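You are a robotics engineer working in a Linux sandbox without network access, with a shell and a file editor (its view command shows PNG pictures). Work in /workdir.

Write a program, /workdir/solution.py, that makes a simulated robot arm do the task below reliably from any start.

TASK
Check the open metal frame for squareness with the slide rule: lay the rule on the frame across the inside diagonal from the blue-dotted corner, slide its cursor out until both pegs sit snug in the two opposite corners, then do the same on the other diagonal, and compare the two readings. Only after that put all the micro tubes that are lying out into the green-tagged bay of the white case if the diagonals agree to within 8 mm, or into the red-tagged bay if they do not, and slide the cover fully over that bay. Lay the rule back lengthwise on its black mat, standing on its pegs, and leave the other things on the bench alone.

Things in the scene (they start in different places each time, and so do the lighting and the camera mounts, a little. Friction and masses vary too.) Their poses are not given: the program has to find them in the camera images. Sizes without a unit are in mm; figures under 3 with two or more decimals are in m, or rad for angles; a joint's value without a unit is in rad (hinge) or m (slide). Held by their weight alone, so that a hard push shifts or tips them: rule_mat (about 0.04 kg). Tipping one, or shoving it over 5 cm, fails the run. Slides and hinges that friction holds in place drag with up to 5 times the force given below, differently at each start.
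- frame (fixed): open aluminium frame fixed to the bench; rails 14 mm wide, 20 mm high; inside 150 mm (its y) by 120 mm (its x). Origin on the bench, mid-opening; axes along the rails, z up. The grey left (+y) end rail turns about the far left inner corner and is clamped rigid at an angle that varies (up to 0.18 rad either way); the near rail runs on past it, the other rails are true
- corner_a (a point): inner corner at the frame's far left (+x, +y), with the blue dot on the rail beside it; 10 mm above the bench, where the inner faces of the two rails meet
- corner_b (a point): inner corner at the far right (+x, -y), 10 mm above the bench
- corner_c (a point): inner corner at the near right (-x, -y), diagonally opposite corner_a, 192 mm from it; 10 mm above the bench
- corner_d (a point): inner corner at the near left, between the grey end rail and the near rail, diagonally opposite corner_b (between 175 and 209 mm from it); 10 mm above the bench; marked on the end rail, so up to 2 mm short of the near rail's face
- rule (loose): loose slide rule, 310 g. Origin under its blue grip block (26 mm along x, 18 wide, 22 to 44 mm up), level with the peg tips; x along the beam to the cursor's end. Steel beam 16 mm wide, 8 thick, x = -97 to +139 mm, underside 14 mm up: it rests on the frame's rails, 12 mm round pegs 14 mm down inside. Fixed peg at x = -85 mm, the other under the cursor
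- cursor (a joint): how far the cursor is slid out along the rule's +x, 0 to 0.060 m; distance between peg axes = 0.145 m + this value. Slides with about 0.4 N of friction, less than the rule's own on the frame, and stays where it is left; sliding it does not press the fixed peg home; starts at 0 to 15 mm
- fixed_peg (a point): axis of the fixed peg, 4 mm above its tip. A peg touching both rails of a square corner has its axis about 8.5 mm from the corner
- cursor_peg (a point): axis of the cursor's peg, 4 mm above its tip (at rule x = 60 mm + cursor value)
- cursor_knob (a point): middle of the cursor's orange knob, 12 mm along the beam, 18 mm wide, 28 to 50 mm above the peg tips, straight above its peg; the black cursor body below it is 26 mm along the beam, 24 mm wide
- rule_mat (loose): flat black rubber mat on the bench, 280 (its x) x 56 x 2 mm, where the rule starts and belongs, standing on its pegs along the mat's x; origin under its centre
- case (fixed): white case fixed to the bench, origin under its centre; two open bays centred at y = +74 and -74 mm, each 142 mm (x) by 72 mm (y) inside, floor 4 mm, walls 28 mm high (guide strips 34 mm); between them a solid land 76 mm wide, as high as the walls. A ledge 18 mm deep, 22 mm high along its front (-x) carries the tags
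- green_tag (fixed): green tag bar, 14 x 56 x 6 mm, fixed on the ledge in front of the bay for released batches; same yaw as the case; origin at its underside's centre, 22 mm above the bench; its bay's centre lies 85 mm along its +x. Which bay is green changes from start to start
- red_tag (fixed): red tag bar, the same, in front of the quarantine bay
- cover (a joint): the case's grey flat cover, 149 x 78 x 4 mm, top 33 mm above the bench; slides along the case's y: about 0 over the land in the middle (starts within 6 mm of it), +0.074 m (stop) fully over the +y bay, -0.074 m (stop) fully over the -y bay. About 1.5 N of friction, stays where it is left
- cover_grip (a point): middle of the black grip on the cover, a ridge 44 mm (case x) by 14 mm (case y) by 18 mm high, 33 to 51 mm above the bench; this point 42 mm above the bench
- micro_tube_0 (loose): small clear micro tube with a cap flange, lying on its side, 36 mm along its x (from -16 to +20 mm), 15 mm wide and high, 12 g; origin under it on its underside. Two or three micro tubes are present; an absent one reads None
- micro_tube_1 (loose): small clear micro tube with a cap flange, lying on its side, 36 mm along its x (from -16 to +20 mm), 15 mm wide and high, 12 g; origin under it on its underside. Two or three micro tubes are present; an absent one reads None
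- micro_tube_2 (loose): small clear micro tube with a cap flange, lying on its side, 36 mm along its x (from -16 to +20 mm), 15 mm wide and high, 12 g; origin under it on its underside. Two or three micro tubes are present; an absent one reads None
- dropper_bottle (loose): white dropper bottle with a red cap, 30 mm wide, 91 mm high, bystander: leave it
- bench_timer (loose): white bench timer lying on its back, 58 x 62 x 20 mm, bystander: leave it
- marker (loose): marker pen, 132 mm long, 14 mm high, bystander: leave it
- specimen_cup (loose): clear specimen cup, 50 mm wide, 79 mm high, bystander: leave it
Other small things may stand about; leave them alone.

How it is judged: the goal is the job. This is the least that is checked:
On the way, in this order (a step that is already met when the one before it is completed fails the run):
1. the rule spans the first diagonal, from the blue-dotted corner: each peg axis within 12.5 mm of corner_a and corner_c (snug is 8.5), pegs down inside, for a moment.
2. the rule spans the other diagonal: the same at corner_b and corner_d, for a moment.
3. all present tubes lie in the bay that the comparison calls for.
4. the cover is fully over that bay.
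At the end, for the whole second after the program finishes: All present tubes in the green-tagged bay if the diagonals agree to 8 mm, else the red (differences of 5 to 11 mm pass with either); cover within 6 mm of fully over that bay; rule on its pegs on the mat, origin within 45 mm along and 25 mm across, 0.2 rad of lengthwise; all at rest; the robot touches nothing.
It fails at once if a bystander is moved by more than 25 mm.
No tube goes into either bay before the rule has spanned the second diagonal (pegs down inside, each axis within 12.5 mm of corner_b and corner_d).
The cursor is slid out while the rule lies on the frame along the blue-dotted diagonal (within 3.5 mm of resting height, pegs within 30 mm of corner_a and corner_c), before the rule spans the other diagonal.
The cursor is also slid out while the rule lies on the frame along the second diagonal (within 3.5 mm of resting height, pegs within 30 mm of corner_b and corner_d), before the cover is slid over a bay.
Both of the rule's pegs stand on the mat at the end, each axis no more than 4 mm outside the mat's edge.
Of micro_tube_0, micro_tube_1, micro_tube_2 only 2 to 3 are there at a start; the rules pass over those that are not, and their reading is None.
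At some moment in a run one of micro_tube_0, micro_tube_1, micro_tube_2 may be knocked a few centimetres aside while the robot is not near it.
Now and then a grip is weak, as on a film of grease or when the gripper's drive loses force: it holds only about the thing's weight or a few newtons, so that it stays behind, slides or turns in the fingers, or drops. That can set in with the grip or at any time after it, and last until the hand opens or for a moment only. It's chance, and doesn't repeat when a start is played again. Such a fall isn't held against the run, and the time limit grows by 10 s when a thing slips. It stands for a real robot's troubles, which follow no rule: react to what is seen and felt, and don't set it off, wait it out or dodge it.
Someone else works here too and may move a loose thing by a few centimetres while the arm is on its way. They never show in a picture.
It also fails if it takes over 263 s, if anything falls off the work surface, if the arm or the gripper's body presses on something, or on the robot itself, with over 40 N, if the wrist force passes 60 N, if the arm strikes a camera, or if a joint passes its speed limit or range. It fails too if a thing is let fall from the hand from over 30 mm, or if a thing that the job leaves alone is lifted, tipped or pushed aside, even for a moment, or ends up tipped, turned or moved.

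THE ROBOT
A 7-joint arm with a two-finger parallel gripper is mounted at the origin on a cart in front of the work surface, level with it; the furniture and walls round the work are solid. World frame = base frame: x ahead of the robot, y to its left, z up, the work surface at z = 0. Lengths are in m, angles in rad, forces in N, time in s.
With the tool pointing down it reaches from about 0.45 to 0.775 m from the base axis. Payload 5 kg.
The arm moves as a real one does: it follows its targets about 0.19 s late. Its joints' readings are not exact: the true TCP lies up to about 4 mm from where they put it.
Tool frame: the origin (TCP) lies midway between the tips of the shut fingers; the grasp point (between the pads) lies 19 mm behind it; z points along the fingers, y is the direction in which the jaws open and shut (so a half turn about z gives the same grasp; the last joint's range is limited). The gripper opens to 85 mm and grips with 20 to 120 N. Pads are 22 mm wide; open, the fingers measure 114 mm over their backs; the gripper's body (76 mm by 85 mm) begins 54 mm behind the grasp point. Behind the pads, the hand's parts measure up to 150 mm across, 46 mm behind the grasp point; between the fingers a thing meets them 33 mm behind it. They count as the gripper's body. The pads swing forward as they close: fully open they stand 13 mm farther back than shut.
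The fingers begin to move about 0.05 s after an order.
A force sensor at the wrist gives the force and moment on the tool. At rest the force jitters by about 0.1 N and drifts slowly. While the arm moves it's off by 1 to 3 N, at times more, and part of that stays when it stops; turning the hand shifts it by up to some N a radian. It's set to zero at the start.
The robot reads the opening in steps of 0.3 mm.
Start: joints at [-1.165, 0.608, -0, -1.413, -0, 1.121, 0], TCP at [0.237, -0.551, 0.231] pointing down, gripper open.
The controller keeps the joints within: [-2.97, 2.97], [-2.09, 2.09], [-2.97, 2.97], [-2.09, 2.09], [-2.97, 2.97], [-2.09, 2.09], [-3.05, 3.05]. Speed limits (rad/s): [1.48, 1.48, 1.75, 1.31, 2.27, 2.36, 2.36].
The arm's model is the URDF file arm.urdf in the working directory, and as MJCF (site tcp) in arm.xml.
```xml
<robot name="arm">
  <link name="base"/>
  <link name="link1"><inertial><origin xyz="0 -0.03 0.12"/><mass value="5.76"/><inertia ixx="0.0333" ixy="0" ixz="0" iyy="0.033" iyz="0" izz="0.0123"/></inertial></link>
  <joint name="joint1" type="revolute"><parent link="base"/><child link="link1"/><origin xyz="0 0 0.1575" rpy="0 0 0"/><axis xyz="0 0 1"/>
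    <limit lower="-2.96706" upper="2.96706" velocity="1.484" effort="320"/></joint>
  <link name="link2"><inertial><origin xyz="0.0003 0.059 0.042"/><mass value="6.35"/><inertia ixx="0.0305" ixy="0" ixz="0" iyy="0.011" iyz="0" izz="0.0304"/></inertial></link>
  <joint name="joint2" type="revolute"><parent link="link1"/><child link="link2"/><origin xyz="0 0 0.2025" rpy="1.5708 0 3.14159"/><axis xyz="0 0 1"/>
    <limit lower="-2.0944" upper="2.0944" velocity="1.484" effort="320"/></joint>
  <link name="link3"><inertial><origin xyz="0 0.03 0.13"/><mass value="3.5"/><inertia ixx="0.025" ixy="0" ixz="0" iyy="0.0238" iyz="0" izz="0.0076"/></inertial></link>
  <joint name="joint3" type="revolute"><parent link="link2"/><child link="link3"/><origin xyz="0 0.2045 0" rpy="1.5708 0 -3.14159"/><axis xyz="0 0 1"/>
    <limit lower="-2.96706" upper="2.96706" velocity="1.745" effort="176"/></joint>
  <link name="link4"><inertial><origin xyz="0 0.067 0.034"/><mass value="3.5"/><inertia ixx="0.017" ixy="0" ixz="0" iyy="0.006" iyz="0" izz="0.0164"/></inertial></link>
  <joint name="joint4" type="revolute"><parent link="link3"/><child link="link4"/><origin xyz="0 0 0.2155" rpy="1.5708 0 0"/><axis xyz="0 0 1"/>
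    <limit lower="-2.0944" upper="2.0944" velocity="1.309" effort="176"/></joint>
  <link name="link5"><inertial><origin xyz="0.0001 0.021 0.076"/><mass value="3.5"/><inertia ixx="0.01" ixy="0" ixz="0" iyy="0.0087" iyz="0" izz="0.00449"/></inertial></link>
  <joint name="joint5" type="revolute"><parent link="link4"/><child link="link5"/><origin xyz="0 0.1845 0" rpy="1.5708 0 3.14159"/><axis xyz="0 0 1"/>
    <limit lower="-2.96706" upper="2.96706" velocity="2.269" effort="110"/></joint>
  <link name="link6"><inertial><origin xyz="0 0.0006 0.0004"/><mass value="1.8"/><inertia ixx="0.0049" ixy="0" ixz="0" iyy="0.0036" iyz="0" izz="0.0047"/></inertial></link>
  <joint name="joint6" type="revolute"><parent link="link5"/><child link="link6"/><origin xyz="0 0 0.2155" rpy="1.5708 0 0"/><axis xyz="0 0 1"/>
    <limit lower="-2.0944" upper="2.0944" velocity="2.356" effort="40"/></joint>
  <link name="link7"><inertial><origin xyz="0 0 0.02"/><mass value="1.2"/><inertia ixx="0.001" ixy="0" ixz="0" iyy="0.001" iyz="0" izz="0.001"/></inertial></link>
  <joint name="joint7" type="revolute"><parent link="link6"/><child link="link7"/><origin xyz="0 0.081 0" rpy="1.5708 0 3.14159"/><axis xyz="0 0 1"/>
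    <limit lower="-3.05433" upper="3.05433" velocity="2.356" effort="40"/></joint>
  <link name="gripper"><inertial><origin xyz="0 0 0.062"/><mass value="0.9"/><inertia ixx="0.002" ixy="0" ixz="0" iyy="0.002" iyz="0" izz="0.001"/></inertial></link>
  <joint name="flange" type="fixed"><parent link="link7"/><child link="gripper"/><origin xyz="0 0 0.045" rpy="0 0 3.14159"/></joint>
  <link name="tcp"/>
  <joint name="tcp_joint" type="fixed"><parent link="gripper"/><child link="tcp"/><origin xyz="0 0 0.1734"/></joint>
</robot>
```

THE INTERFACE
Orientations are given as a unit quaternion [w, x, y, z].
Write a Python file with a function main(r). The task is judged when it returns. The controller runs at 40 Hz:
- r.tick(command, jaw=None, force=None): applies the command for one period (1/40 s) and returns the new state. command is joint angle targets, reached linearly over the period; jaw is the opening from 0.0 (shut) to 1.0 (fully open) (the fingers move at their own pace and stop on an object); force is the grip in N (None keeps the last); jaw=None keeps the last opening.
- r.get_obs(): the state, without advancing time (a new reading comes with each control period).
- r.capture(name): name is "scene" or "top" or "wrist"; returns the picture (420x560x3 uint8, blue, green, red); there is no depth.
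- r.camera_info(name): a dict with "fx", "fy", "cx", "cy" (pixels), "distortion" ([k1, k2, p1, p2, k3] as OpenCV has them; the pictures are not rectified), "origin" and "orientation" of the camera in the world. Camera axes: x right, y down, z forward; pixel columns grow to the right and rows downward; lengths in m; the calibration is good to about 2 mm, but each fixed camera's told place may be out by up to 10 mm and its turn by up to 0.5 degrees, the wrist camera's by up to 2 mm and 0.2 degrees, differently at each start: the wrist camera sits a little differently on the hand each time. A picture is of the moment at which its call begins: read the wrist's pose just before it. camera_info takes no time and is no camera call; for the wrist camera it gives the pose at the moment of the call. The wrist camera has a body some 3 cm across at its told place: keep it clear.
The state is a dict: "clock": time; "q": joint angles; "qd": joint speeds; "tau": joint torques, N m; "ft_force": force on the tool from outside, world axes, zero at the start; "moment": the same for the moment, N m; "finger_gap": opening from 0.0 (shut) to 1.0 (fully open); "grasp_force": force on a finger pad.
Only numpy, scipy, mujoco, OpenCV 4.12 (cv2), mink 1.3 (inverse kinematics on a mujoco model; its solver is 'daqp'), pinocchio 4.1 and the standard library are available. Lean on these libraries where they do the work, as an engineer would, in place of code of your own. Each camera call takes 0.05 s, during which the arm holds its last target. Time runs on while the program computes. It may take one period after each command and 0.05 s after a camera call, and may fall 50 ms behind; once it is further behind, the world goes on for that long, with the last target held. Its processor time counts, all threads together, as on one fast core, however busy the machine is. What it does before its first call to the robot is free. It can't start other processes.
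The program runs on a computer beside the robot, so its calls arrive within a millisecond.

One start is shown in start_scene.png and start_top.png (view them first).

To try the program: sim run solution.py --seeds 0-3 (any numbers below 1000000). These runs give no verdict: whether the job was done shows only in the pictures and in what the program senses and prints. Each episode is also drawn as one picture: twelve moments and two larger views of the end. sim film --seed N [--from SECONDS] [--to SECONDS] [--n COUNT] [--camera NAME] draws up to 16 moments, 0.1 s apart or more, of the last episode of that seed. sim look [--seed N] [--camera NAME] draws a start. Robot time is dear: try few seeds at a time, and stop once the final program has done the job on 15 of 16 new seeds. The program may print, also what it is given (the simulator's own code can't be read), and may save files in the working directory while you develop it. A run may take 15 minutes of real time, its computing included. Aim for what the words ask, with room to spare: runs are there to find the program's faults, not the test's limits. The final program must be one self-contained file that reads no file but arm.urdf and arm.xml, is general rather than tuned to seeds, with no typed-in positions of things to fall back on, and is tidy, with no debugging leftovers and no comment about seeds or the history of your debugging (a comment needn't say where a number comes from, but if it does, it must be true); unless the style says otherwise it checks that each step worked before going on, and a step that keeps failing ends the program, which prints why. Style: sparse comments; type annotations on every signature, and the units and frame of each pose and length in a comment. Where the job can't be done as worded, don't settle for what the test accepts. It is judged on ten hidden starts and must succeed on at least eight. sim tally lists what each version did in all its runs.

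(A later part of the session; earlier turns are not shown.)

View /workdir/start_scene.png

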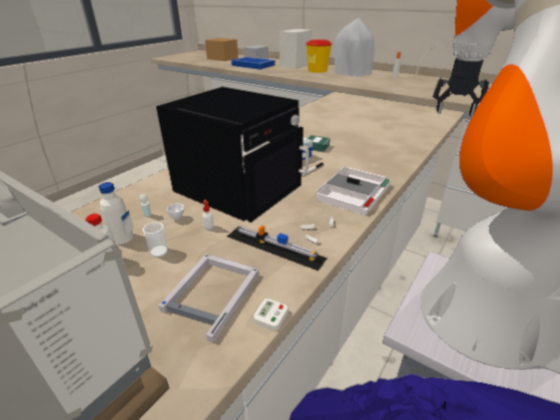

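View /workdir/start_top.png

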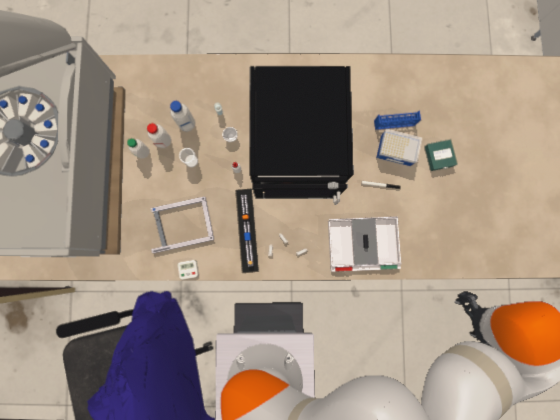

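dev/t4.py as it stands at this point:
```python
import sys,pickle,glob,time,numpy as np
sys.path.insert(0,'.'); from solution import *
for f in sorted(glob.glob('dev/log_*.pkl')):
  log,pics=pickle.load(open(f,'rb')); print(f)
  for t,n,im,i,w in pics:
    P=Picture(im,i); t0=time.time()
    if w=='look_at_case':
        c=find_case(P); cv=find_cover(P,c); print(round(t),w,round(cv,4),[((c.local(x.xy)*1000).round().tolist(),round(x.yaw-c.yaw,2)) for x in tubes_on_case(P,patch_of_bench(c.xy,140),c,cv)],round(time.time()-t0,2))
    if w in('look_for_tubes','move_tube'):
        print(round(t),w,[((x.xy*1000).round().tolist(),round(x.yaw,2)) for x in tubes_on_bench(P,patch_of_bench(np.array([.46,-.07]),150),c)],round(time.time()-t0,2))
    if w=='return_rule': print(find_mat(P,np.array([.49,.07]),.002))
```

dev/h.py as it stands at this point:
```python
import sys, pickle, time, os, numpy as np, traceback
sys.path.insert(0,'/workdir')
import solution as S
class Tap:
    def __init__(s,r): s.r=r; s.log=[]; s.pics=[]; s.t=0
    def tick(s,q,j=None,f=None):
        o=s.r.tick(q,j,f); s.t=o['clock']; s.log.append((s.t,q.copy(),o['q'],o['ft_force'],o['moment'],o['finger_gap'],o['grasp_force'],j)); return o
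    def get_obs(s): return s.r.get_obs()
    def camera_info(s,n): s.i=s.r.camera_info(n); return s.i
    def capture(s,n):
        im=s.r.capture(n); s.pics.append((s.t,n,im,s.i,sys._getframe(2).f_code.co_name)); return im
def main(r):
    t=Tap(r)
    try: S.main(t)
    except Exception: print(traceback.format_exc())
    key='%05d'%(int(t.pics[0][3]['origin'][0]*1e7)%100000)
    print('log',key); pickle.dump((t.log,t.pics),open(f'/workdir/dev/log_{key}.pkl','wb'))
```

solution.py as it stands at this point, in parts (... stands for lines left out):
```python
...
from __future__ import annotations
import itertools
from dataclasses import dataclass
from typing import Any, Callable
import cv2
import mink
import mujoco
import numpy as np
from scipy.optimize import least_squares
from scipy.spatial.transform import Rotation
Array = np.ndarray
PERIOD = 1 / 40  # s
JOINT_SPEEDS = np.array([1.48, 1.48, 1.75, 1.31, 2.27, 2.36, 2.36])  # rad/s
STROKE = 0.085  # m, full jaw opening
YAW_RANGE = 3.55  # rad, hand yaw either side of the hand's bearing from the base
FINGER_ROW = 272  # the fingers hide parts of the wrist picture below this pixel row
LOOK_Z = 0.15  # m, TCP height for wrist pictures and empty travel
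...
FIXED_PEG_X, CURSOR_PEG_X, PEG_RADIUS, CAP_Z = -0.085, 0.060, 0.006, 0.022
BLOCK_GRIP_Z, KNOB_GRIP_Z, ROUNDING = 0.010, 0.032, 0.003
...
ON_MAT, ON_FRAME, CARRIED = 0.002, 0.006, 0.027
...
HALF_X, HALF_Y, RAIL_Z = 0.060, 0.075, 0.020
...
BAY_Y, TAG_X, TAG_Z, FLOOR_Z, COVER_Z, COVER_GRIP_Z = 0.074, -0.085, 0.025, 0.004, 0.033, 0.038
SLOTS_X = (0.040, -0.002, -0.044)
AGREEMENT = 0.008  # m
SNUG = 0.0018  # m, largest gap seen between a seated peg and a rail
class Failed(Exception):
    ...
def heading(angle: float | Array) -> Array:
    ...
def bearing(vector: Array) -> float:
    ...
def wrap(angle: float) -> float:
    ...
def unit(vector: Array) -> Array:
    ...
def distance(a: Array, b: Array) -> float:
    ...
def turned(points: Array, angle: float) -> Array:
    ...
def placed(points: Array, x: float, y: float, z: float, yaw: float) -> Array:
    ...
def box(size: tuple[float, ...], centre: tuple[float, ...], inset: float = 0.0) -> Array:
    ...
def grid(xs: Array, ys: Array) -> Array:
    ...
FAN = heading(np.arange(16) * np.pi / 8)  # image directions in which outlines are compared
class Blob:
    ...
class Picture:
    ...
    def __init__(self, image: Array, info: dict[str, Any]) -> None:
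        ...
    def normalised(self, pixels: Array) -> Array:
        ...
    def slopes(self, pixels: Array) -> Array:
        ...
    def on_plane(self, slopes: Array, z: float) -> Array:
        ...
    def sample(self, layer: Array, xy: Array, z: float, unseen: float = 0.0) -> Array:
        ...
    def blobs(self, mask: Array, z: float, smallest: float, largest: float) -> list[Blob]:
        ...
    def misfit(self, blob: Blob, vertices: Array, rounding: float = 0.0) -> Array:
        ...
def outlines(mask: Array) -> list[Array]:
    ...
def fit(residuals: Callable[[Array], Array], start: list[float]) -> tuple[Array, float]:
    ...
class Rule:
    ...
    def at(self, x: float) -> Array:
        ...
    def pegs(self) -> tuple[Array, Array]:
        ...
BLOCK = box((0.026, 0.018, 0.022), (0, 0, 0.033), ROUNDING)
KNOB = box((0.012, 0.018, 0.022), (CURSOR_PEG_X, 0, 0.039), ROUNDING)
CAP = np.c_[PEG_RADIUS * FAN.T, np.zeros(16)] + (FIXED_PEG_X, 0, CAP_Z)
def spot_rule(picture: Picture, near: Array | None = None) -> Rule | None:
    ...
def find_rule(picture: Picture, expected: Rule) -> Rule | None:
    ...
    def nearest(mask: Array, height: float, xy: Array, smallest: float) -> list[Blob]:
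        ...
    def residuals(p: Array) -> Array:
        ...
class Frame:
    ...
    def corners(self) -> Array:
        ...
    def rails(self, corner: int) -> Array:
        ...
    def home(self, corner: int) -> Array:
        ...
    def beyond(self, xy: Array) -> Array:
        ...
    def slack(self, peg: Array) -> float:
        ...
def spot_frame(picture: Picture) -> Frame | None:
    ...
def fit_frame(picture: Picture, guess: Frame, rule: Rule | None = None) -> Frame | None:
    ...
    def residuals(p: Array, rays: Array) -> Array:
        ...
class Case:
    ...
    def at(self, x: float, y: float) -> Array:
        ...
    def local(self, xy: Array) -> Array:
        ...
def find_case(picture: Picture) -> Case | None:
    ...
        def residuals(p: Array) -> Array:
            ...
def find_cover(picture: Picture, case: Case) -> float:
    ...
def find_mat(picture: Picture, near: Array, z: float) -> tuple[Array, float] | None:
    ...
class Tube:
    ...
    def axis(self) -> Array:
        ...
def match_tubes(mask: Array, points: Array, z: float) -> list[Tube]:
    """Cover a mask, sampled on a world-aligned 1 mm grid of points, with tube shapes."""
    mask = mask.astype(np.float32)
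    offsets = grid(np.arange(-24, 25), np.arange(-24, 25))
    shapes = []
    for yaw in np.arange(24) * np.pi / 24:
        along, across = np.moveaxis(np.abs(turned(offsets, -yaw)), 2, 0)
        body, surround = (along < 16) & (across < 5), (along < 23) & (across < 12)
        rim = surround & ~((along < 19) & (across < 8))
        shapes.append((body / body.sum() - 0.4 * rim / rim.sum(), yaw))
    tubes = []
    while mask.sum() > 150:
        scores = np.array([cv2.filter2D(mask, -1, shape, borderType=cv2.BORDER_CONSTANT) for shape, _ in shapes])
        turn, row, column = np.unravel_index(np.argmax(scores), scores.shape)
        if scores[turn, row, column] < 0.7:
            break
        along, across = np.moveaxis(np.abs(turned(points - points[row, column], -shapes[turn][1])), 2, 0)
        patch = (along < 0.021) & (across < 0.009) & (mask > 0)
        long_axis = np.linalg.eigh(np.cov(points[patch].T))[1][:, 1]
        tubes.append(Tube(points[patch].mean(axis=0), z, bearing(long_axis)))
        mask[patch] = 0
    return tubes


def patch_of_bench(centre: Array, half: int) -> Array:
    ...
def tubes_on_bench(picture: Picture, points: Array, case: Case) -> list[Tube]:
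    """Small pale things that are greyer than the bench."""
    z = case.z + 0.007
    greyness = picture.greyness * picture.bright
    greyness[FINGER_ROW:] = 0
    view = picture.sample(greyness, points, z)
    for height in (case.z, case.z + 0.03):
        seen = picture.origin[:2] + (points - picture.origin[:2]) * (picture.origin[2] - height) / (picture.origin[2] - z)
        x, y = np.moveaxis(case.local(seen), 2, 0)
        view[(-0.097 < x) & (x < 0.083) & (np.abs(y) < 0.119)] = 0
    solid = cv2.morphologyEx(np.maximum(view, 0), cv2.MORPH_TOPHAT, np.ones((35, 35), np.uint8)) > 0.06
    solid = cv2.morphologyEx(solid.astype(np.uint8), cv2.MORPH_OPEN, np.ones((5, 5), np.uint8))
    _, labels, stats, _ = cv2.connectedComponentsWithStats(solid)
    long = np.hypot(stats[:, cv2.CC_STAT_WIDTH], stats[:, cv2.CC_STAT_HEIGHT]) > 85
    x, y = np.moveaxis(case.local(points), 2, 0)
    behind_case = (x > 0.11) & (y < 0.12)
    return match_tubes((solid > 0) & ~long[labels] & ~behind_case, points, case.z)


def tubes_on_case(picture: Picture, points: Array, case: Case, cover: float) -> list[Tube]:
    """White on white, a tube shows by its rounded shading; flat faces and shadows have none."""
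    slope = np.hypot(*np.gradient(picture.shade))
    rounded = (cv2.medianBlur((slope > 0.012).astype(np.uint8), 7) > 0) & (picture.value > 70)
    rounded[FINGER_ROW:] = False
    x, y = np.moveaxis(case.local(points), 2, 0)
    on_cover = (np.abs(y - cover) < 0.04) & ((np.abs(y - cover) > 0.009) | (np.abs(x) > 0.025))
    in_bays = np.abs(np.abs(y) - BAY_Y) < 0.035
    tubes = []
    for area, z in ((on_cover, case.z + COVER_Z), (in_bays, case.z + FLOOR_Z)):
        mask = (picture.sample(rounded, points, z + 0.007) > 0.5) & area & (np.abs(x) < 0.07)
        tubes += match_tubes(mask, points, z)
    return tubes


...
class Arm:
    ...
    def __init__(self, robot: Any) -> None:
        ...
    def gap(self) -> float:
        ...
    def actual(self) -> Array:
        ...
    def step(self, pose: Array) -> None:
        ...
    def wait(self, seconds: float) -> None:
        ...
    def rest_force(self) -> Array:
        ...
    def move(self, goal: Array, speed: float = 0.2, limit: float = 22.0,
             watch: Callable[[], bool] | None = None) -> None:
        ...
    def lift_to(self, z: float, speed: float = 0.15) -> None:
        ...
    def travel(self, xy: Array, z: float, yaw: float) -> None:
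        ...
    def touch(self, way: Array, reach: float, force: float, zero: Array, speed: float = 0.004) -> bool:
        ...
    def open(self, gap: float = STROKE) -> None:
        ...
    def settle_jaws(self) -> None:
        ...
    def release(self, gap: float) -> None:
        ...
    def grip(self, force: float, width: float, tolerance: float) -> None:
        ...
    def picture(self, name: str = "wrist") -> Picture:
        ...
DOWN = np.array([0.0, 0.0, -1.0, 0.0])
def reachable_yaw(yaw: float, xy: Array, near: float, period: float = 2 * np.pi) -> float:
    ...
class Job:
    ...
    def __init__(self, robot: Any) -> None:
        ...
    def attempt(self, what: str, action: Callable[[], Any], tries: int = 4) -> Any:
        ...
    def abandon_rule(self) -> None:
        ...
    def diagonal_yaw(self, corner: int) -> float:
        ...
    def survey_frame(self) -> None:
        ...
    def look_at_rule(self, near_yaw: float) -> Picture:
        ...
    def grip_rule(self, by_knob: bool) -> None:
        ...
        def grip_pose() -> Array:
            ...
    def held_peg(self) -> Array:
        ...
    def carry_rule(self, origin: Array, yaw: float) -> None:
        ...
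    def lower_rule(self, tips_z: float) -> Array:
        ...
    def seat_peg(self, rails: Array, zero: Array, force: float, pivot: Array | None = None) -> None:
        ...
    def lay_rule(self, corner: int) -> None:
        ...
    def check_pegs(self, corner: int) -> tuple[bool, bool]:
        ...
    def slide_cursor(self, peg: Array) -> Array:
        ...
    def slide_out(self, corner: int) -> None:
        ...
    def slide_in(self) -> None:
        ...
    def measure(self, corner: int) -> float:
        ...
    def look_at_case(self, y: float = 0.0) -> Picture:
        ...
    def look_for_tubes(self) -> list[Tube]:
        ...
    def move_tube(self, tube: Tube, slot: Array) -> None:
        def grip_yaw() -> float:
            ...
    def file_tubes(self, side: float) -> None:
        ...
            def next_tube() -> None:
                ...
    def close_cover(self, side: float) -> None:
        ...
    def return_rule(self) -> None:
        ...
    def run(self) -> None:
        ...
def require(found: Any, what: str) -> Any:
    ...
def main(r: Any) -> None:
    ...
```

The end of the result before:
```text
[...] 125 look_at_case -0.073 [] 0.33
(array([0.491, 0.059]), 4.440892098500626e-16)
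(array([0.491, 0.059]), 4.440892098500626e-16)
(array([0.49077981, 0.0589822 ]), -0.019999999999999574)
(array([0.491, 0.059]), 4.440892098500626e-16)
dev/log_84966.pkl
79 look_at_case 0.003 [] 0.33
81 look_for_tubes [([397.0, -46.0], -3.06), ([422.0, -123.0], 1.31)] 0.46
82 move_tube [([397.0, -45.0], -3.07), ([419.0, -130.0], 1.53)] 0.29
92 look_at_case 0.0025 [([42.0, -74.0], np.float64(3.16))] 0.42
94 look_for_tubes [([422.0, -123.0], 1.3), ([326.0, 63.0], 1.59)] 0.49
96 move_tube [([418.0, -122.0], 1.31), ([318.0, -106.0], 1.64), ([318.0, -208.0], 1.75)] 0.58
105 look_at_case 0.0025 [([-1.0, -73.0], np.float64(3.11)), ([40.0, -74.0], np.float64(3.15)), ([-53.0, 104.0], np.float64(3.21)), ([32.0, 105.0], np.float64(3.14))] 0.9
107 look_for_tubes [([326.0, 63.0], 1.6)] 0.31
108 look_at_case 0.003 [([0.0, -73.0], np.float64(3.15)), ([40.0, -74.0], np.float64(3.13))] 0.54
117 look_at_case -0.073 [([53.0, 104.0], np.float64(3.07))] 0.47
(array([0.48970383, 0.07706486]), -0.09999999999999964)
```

```bash
cd /workdir; cat > dev/t3.py <<'E'
import sys,pickle,glob,time,numpy as np
sys.path.insert(0,'.'); from solution import *
o=[]
for k in ('33258','84966'):
  log,pics=pickle.load(open(f'dev/log_{k}.pkl','rb'))
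  o+=[(p[2],p[3]) for p in pics if p[4]=='look_at_case'][1:-1]
v=[]
for im,i in o:
  P=Picture(im,i); c=find_case(P)
  pts=c.xy+turned(grid(np.arange(-100,90)*.001,np.arange(-125,125)*.001),c.yaw)
  rows=[P.sample(P.value,pts,.011)]
  g=np.hypot(*np.gradient(P.shade))
  k=np.ones((2,2),'uint8'); g2=cv2.morphologyEx(P.shade,cv2.MORPH_GRADIENT,k)
  rows.append(P.sample(np.clip(g2*4000,0,255),pts,.011))
  for m in (cv2.blur((g2>.016).astype('f4'),(7,7))>.6, cv2.blur(((g>.009)&(g<.1)).astype('f4'),(7,7))>.5, cv2.blur(((g2>.014)&(g2<.13)).astype('f4'),(7,7))>.45):
    rows.append(P.sample(m*255,pts,.011))
  v.append(np.vstack(rows))
cv2.imwrite('pics/m.png',cv2.resize(np.hstack(v),None,fx=1.3,fy=1.3).astype('uint8'))
E
python dev/t3.py
```

View /workdir/pics/m.png

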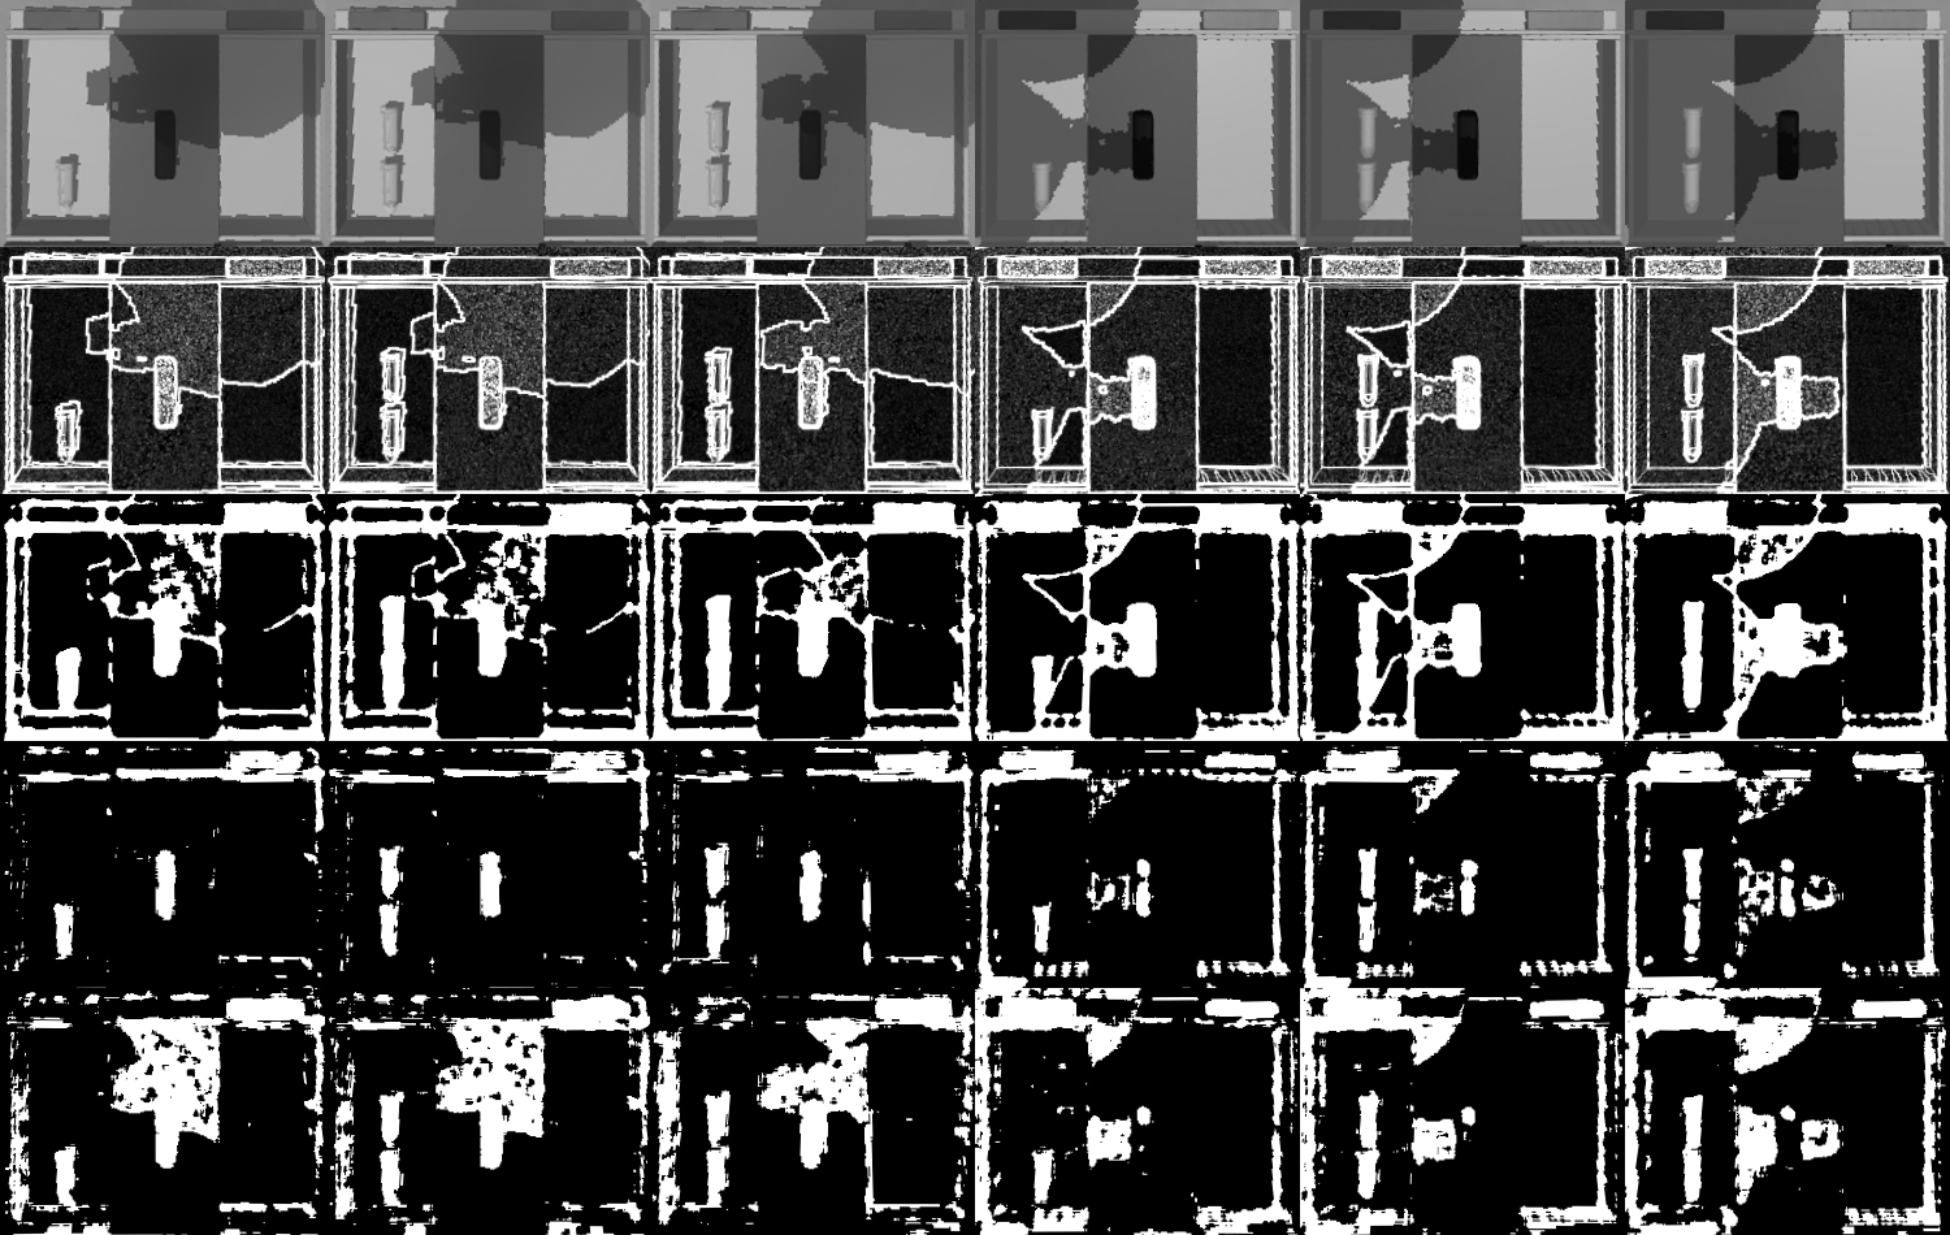

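```bash
cd /workdir; cat > dev/edlib.py <<'E'
s=open('solution.py').read()
def rep(a,b):
    global s
    assert s.count(a)>=1,a
    s=s.replace(a,b)
def between(a,b,new):
    global s
    i=s.index(a); j=s.index(b,i); s=s[:i]+new+s[j:]
def save(): open('solution.py','w').write(s)
E
cat > dev/ed2.py <<'E'
from edlib import *
rep("    rounded = (cv2.medianBlur((slope > 0.012).astype(np.uint8), 7) > 0) & (picture.value > 70)","    rounded = cv2.blur(np.float32((0.009 < slope) & (slope < 0.1) & (picture.value > 70)), (7, 7)) > 0.48")
rep("    greyness = picture.greyness * picture.bright\n","""    bench = cv2.morphologyEx(picture.bench.astype(np.uint8), cv2.MORPH_OPEN, np.ones((9, 9), np.uint8))
    cv2.fillConvexPoly(bench, cv2.convexHull(cv2.findNonZero(bench)), 1)
    greyness = picture.greyness * picture.bright * cv2.erode(bench, np.ones((9, 9), np.uint8))
""")
rep("    mask = mask.astype(np.float32)\n    offsets","""    mask = cv2.morphologyEx(mask.astype(np.uint8), cv2.MORPH_OPEN, np.ones((5, 5), np.uint8))
    left, top, width, height = cv2.boundingRect(mask)
    window = np.s_[top:top + height, left:left + width]
    mask, points = mask[window].astype(np.float32), points[window]
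    offsets""")
rep("        if scores[turn, row, column] < 0.7:","        if scores[turn, row, column] < 0.65:")
save()
E
python dev/ed2.py; python dev/t4.py
```

```text
dev/log_33258.pkl
89 look_at_case 0.0015 [] 0.03
91 look_for_tubes [([415.0, -113.0], -2.8), ([395.0, 21.0], -3.14), ([476.0, -69.0], -2.87)] 0.14
92 move_tube [([414.0, -113.0], -2.8), ([385.0, 21.0], -3.01)] 0.08
101 look_at_case 0.001 [([44.0, -77.0], np.float64(-3.1))] 0.04
103 look_for_tubes [([395.0, 21.0], -3.13), ([476.0, -69.0], -2.87)] 0.08
104 move_tube [([394.0, 21.0], -3.14), ([475.0, -69.0], -2.85)] 0.08
114 look_at_case 0.001 [([-1.0, -76.0], np.float64(-3.14)), ([44.0, -77.0], np.float64(-3.09))] 0.05
115 look_for_tubes [([395.0, 21.0], -3.11)] 0.04
117 look_at_case 0.0015 [([45.0, -75.0], np.float64(-3.16)), ([-2.0, -75.0], np.float64(-3.2))] 0.11
125 look_at_case -0.073 [] 0.03
(array([0.491, 0.059]), 4.440892098500626e-16)
(array([0.491, 0.059]), 4.440892098500626e-16)
(array([0.49077981, 0.0589822 ]), -0.019999999999999574)
(array([0.491, 0.059]), 4.440892098500626e-16)
dev/log_84966.pkl
79 look_at_case 0.003 [] 0.03
81 look_for_tubes [([397.0, -46.0], -3.06), ([422.0, -123.0], 1.31)] 0.07
82 move_tube [([397.0, -45.0], -3.07), ([419.0, -130.0], 1.53)] 0.07
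92 look_at_case 0.0025 [([43.0, -74.0], np.float64(3.12))] 0.1
94 look_for_tubes [([422.0, -123.0], 1.3)] 0.04
96 move_tube [([418.0, -122.0], 1.31)] 0.04
105 look_at_case 0.0025 [([1.0, -73.0], np.float64(3.14)), ([43.0, -74.0], np.float64(3.15))] 0.14
107 look_for_tubes [] 0.03
108 look_at_case 0.003 [([1.0, -73.0], np.float64(3.17)), ([44.0, -74.0], np.float64(3.16))] 0.06
117 look_at_case -0.073 [] 0.04
(array([0.48970383, 0.07706486]), -0.09999999999999964)
```

```bash
cd /workdir; mkdir -p dev/old; mv dev/log_* dev/old; sim run dev/h.py --seeds 0-7 | grep -v drawn
```

```text
seed 0: ran (133.21 s, 0.21 s of it while the program computed)
  peaks (forces smoothed over 0.04 s; joint_speed as a share of its limit): {'wrist_N': 25.18, 'joint_speed': 0.75}; upsets: ['micro_tube_0 knocked at 46.3 s']
  printed:
    DBG trim [1.99 1.36] skew -0.083 z 0.5
    DBG cap [ 0.4 -0.3] 100
    DBG cap [ 0.2 -0.3] 99
    DBG 0 [0.06, 12.77] 5.5 13.14 29.82
    DBG 0 [0.75, 0.18] 6.5 28.57 29.83
    DBG cap [-0.1 -0.4] 99
    DBG cap [ 0.  -0.5] 101
    DBG 1 [0.25, 17.53] 5.2 1.57 22.55
    DBG 1 [1.01, -0.03] 5.8 21.85 22.6
    diagonals read 173.6 and 166.8 mm: green bay
    DBG tubes 2 80.35
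    DBG tubes 1 92.275
    DBG tubes 0 104.425
    DBG in case [array([ 45., -75.]), array([  1., -75.])]
    DBG cover -0.07299999999999998
    DBG cap [ 0.3 -0.6] 100
    DBG cap [ 0.3 -0.8] 102
    DBG mat -0.0217645199352756 0.00027722025161292684 -0.002771345031493677
    done
    log 84966
seed 1: ran (136.66 s, 0.51 s of it while the program computed)
  peaks (forces smoothed over 0.04 s; joint_speed as a share of its limit): {'wrist_N': 25.11, 'joint_speed': 0.76}; upsets: ['micro_tube_1 knocked at 38.7 s']
  printed:
    DBG trim [ 1.71 -0.45] skew 0.033 z 0.6
    DBG cap [ 0.6 -0.2] 99
    DBG cap [ 0.3 -0.1] 98
    DBG 0 [-0.1, 22.33] 6.0 2.32 30.4
    DBG 0 [0.25, -0.19] 5.6 30.48 30.41
    DBG cap [-0.2 -0.1] 99
    DBG cap [-0.1 -0.3] 98
    DBG 1 [-0.07, 24.61] 5.4 1.31 32.99
    DBG 1 [0.37, -0.03] 5.6 32.79 32.99
    diagonals read 175.5 and 177.8 mm: green bay
    DBG tubes 3 81.925
    DBG tubes 2 93.5667
    DBG tubes 1 105.2667
    DBG in case [array([-42., -75.]), array([ -0., -75.]), array([ 44., -76.])]
    DBG cover -0.07299999999999998
    128 s, put the rule back: cannot see the mat
    130 s, put the rule back: cannot see the mat
    132 s, put the rule back: cannot see the mat
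    134 s, put the rule back: cannot see the mat
    stopped: could not put the rule back in 4 tries
    log 33258
seed 2: ran (156.02 s, 0.27 s of it while the program computed)
  peaks (forces smoothed over 0.04 s; joint_speed as a share of its limit): {'wrist_N': 25.04, 'joint_speed': 0.74}; upsets: ['micro_tube_0 was moved 19 mm at 2.7 s', 'micro_tube_2 knocked at 51.5 s']
  printed:
    DBG trim [2.28 1.77] skew 0.163 z -0.5
    DBG cap [0.5 0.3] 100
    DBG cap [0.2 0.3] 99
    DBG 0 [0.06, 12.68] 5.9 14.77 30.95
    DBG 0 [0.63, 0.05] 5.9 30.29 30.95
    DBG cap [-0.2  0.3] 101
    DBG cap [-0.1  0.2] 101
    DBG 1 [0.22, 31.41] 6.0 1.58 45.28
    DBG 1 [0.52, 0.03] 5.9 44.95 45.15
    diagonals read 175.3 and 189.9 mm: red bay
    DBG tubes 3 84.0
    DBG tubes 2 96.1083
    DBG tubes 1 107.6833
    DBG in case [array([-45., -74.]), array([ 44., -74.])]
    DBG cover -0.07299999999999998
    136 s, put the rule back: the rule has shifted in the hand
    DBG cap [0.2 0.1] 100
    DBG cap [ 0.2 -0. ] 102
    DBG mat -0.021672144295843014 0.0002779967437896496 -0.0016744652325324516
    done
    log 31043
seed 3: ran (136.77 s, 0.17 s of it while the program computed)
  peaks (forces smoothed over 0.04 s; joint_speed as a share of its limit): {'wrist_N': 21.55, 'joint_speed': 0.75}; upsets: ['micro_tube_1 was moved 25 mm at 2.2 s', 'micro_tube_2 knocked at 32.2 s']
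  printed:
    DBG trim [0.86 0.93] skew 0.123 z 0.7
    DBG cap [ 0.6 -0.3] 100
    DBG cap [ 0.3 -0.2] 100
    DBG 0 [-0.09, 20.63] 6.0 4.46 30.79
    DBG 0 [0.44, -0.11] 5.8 30.55 30.79
    DBG cap [-0.1 -0.3] 99
    DBG cap [ 0.  -0.4] 101
    DBG 1 [0.38, 29.63] 5.6 1.63 41.79
    DBG 1 [0.68, 0.03] 5.7 41.49 41.63
    diagonals read 175.5 and 186.5 mm: red bay
    DBG tubes 2 83.6
    DBG tubes 1 95.825
    DBG tubes 0 108.175
    DBG in case [array([ 46., -76.]), array([  1., -75.])]
    DBG cover -0.07349999999999998
    DBG cap [ 0.3 -0.4] 100
    DBG cap [ 0.4 -0.6] 101
    DBG mat -0.021653661859419693 0.00026550816703685035 -0.0014548723847611633
    done
    log 78891
seed 4: ran (151.21 s, 0.18 s of it while the program computed)
  peaks (forces smoothed over 0.04 s; joint_speed as a share of its limit): {'wrist_N': 30.52, 'joint_speed': 0.75}
  printed:
    DBG trim [0.63 0.99] skew 0.117 z -1.1
    DBG cap [ 0.6 -0.1] 100
    DBG cap [ 0.3 -0. ] 100
    DBG 0 [-0.07, 12.13] 4.8 15.13 30.76
    DBG 0 [0.76, -0.3] 5.4 30.47 30.77
    DBG cap [0.1 0.1] 101
    51 s, measure a diagonal: the hand ran into something
    DBG cap [-0.1 -0.2] 100
    DBG cap [ 0.1 -0.1] 101
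    DBG 1 [0.28, 30.22] 4.5 0.63 41.22
    DBG 1 [0.38, -0.52] 4.6 41.58 41.09
    diagonals read 175.5 and 186.6 mm: red bay
    DBG tubes 2 95.825
    DBG tubes 1 109.25
    DBG tubes 0 122.325
    DBG in case [array([ 33., -78.])]
    DBG cover -0.07299999999999998
    DBG cap [ 0.3 -0.3] 100
    DBG cap [ 0.3 -0.3] 101
    DBG mat -0.02197809665575895 0.00017202992617519207 -0.0006507466009244567
    done
    log 63361
seed 5: ran (149.57 s, 0.23 s of it while the program computed)
  peaks (forces smoothed over 0.04 s; joint_speed as a share of its limit): {'wrist_N': 34.55, 'joint_speed': 0.8}; upsets: ['micro_tube_2 knocked at 54.2 s']
  printed:
    DBG trim [-0.52  1.69] skew 0.168 z -1.3
    DBG cap [ 0.6 -0. ] 100
    DBG cap [0.3 0. ] 100
    DBG 0 [-0.15, 19.62] 5.9 6.12 30.97
    DBG 0 [0.87, 0.11] 6.3 29.99 30.97
    DBG cap [-0.2  0. ] 100
    DBG cap [-0.1 -0.1] 101
    DBG 1 [0.42, 31.74] 5.6 1.19 45.47
    DBG 1 [0.73, 0.28] 6.1 44.89 45.47
    diagonals read 175.0 and 189.9 mm: red bay
    DBG tubes 3 84.525
    DBG tubes 2 97.3667
    DBG tubes 1 109.5917
    DBG in case [array([-30.,  75.])]
    DBG cover 0.07450000000000015
    DBG cap [ 0.1 -0.2] 100
    DBG cap [ 0.1 -0.3] 101
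    DBG mat -0.021589641133458834 0.00022921573683352882 -0.0030243631138069382
    done
    log 20119
seed 6: ran (144.51 s, 0.18 s of it while the program computed)
  peaks (forces smoothed over 0.04 s; joint_speed as a share of its limit): {'wrist_N': 48.82, 'joint_speed': 0.78}; upsets: ['micro_tube_0 knocked at 19.1 s']
  printed:
    DBG trim [0.96 1.55] skew 0.063 z 1.6
    DBG cap [ 0.6 -0.2] 99
    DBG cap [ 0.3 -0.1] 99
    DBG 0 [-0.13, 23.29] 5.6 1.01 30.54
    DBG 0 [0.63, -0.16] 5.5 30.05 30.53
    DBG cap [-0.2 -0.2] 99
    DBG cap [-0.1 -0.4] 100
    DBG 1 [0.18, 26.49] 5.1 1.4 36.02
    DBG 1 [0.9, -0.16] 5.2 35.6 35.86
    diagonals read 175.0 and 180.6 mm: green bay
    DBG tubes 3 82.15
    DBG tubes 2 94.275
    102 s, file a tube: the hand ran into something
    DBG tubes 1 104.825
    113 s, file a tube: the hand ran into something
    DBG tubes 0 115.6
    DBG tubes 0 116.2
    DBG in case [array([14., 78.]), array([-27.,  74.])]
    DBG cover 0.07500000000000015
    DBG cap [ 0.2 -0.4] 100
    DBG cap [ 0.3 -0.4] 101
    DBG mat -0.02157659674038481 0.00027274053242779434 -0.0016677957172057667
    done
    log 80232
seed 7: ran (138.38 s, 0.21 s of it while the program computed)
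  peaks (forces smoothed over 0.04 s; joint_speed as a share of its limit): {'wrist_N': 21.82, 'joint_speed': 0.75}; upsets: ['micro_tube_1 knocked at 29.2 s']
  printed:
    DBG trim [1.27 0.6 ] skew -0.114 z 0.1
    DBG cap [0.6 0. ] 100
    DBG cap [0.4 0.1] 100
    DBG 0 [-0.14, 11.34] 6.1 15.26 29.69
    DBG 0 [0.25, 0.29] 6.6 29.09 29.68
    DBG cap [-0.1  0. ] 100
    DBG cap [ 0.1 -0.1] 101
    DBG 1 [0.13, 15.6] 5.5 1.36 19.91
    DBG 1 [0.57, 0.06] 5.9 19.38 19.94
    diagonals read 174.1 and 164.4 mm: red bay
    DBG tubes 3 79.85
    DBG tubes 2 90.525
    DBG tubes 1 101.275
    DBG in case [array([42., 77.]), array([-1., 77.]), array([-45.,  77.])]
    DBG cover 0.07450000000000015
    DBG cap [ 0.2 -0.2] 100
    DBG cap [ 0.2 -0.2] 102
    DBG mat -0.02140798334052383 0.00015927198313935974 -0.0019509145462488497
    done
    log 36401
8 run
```

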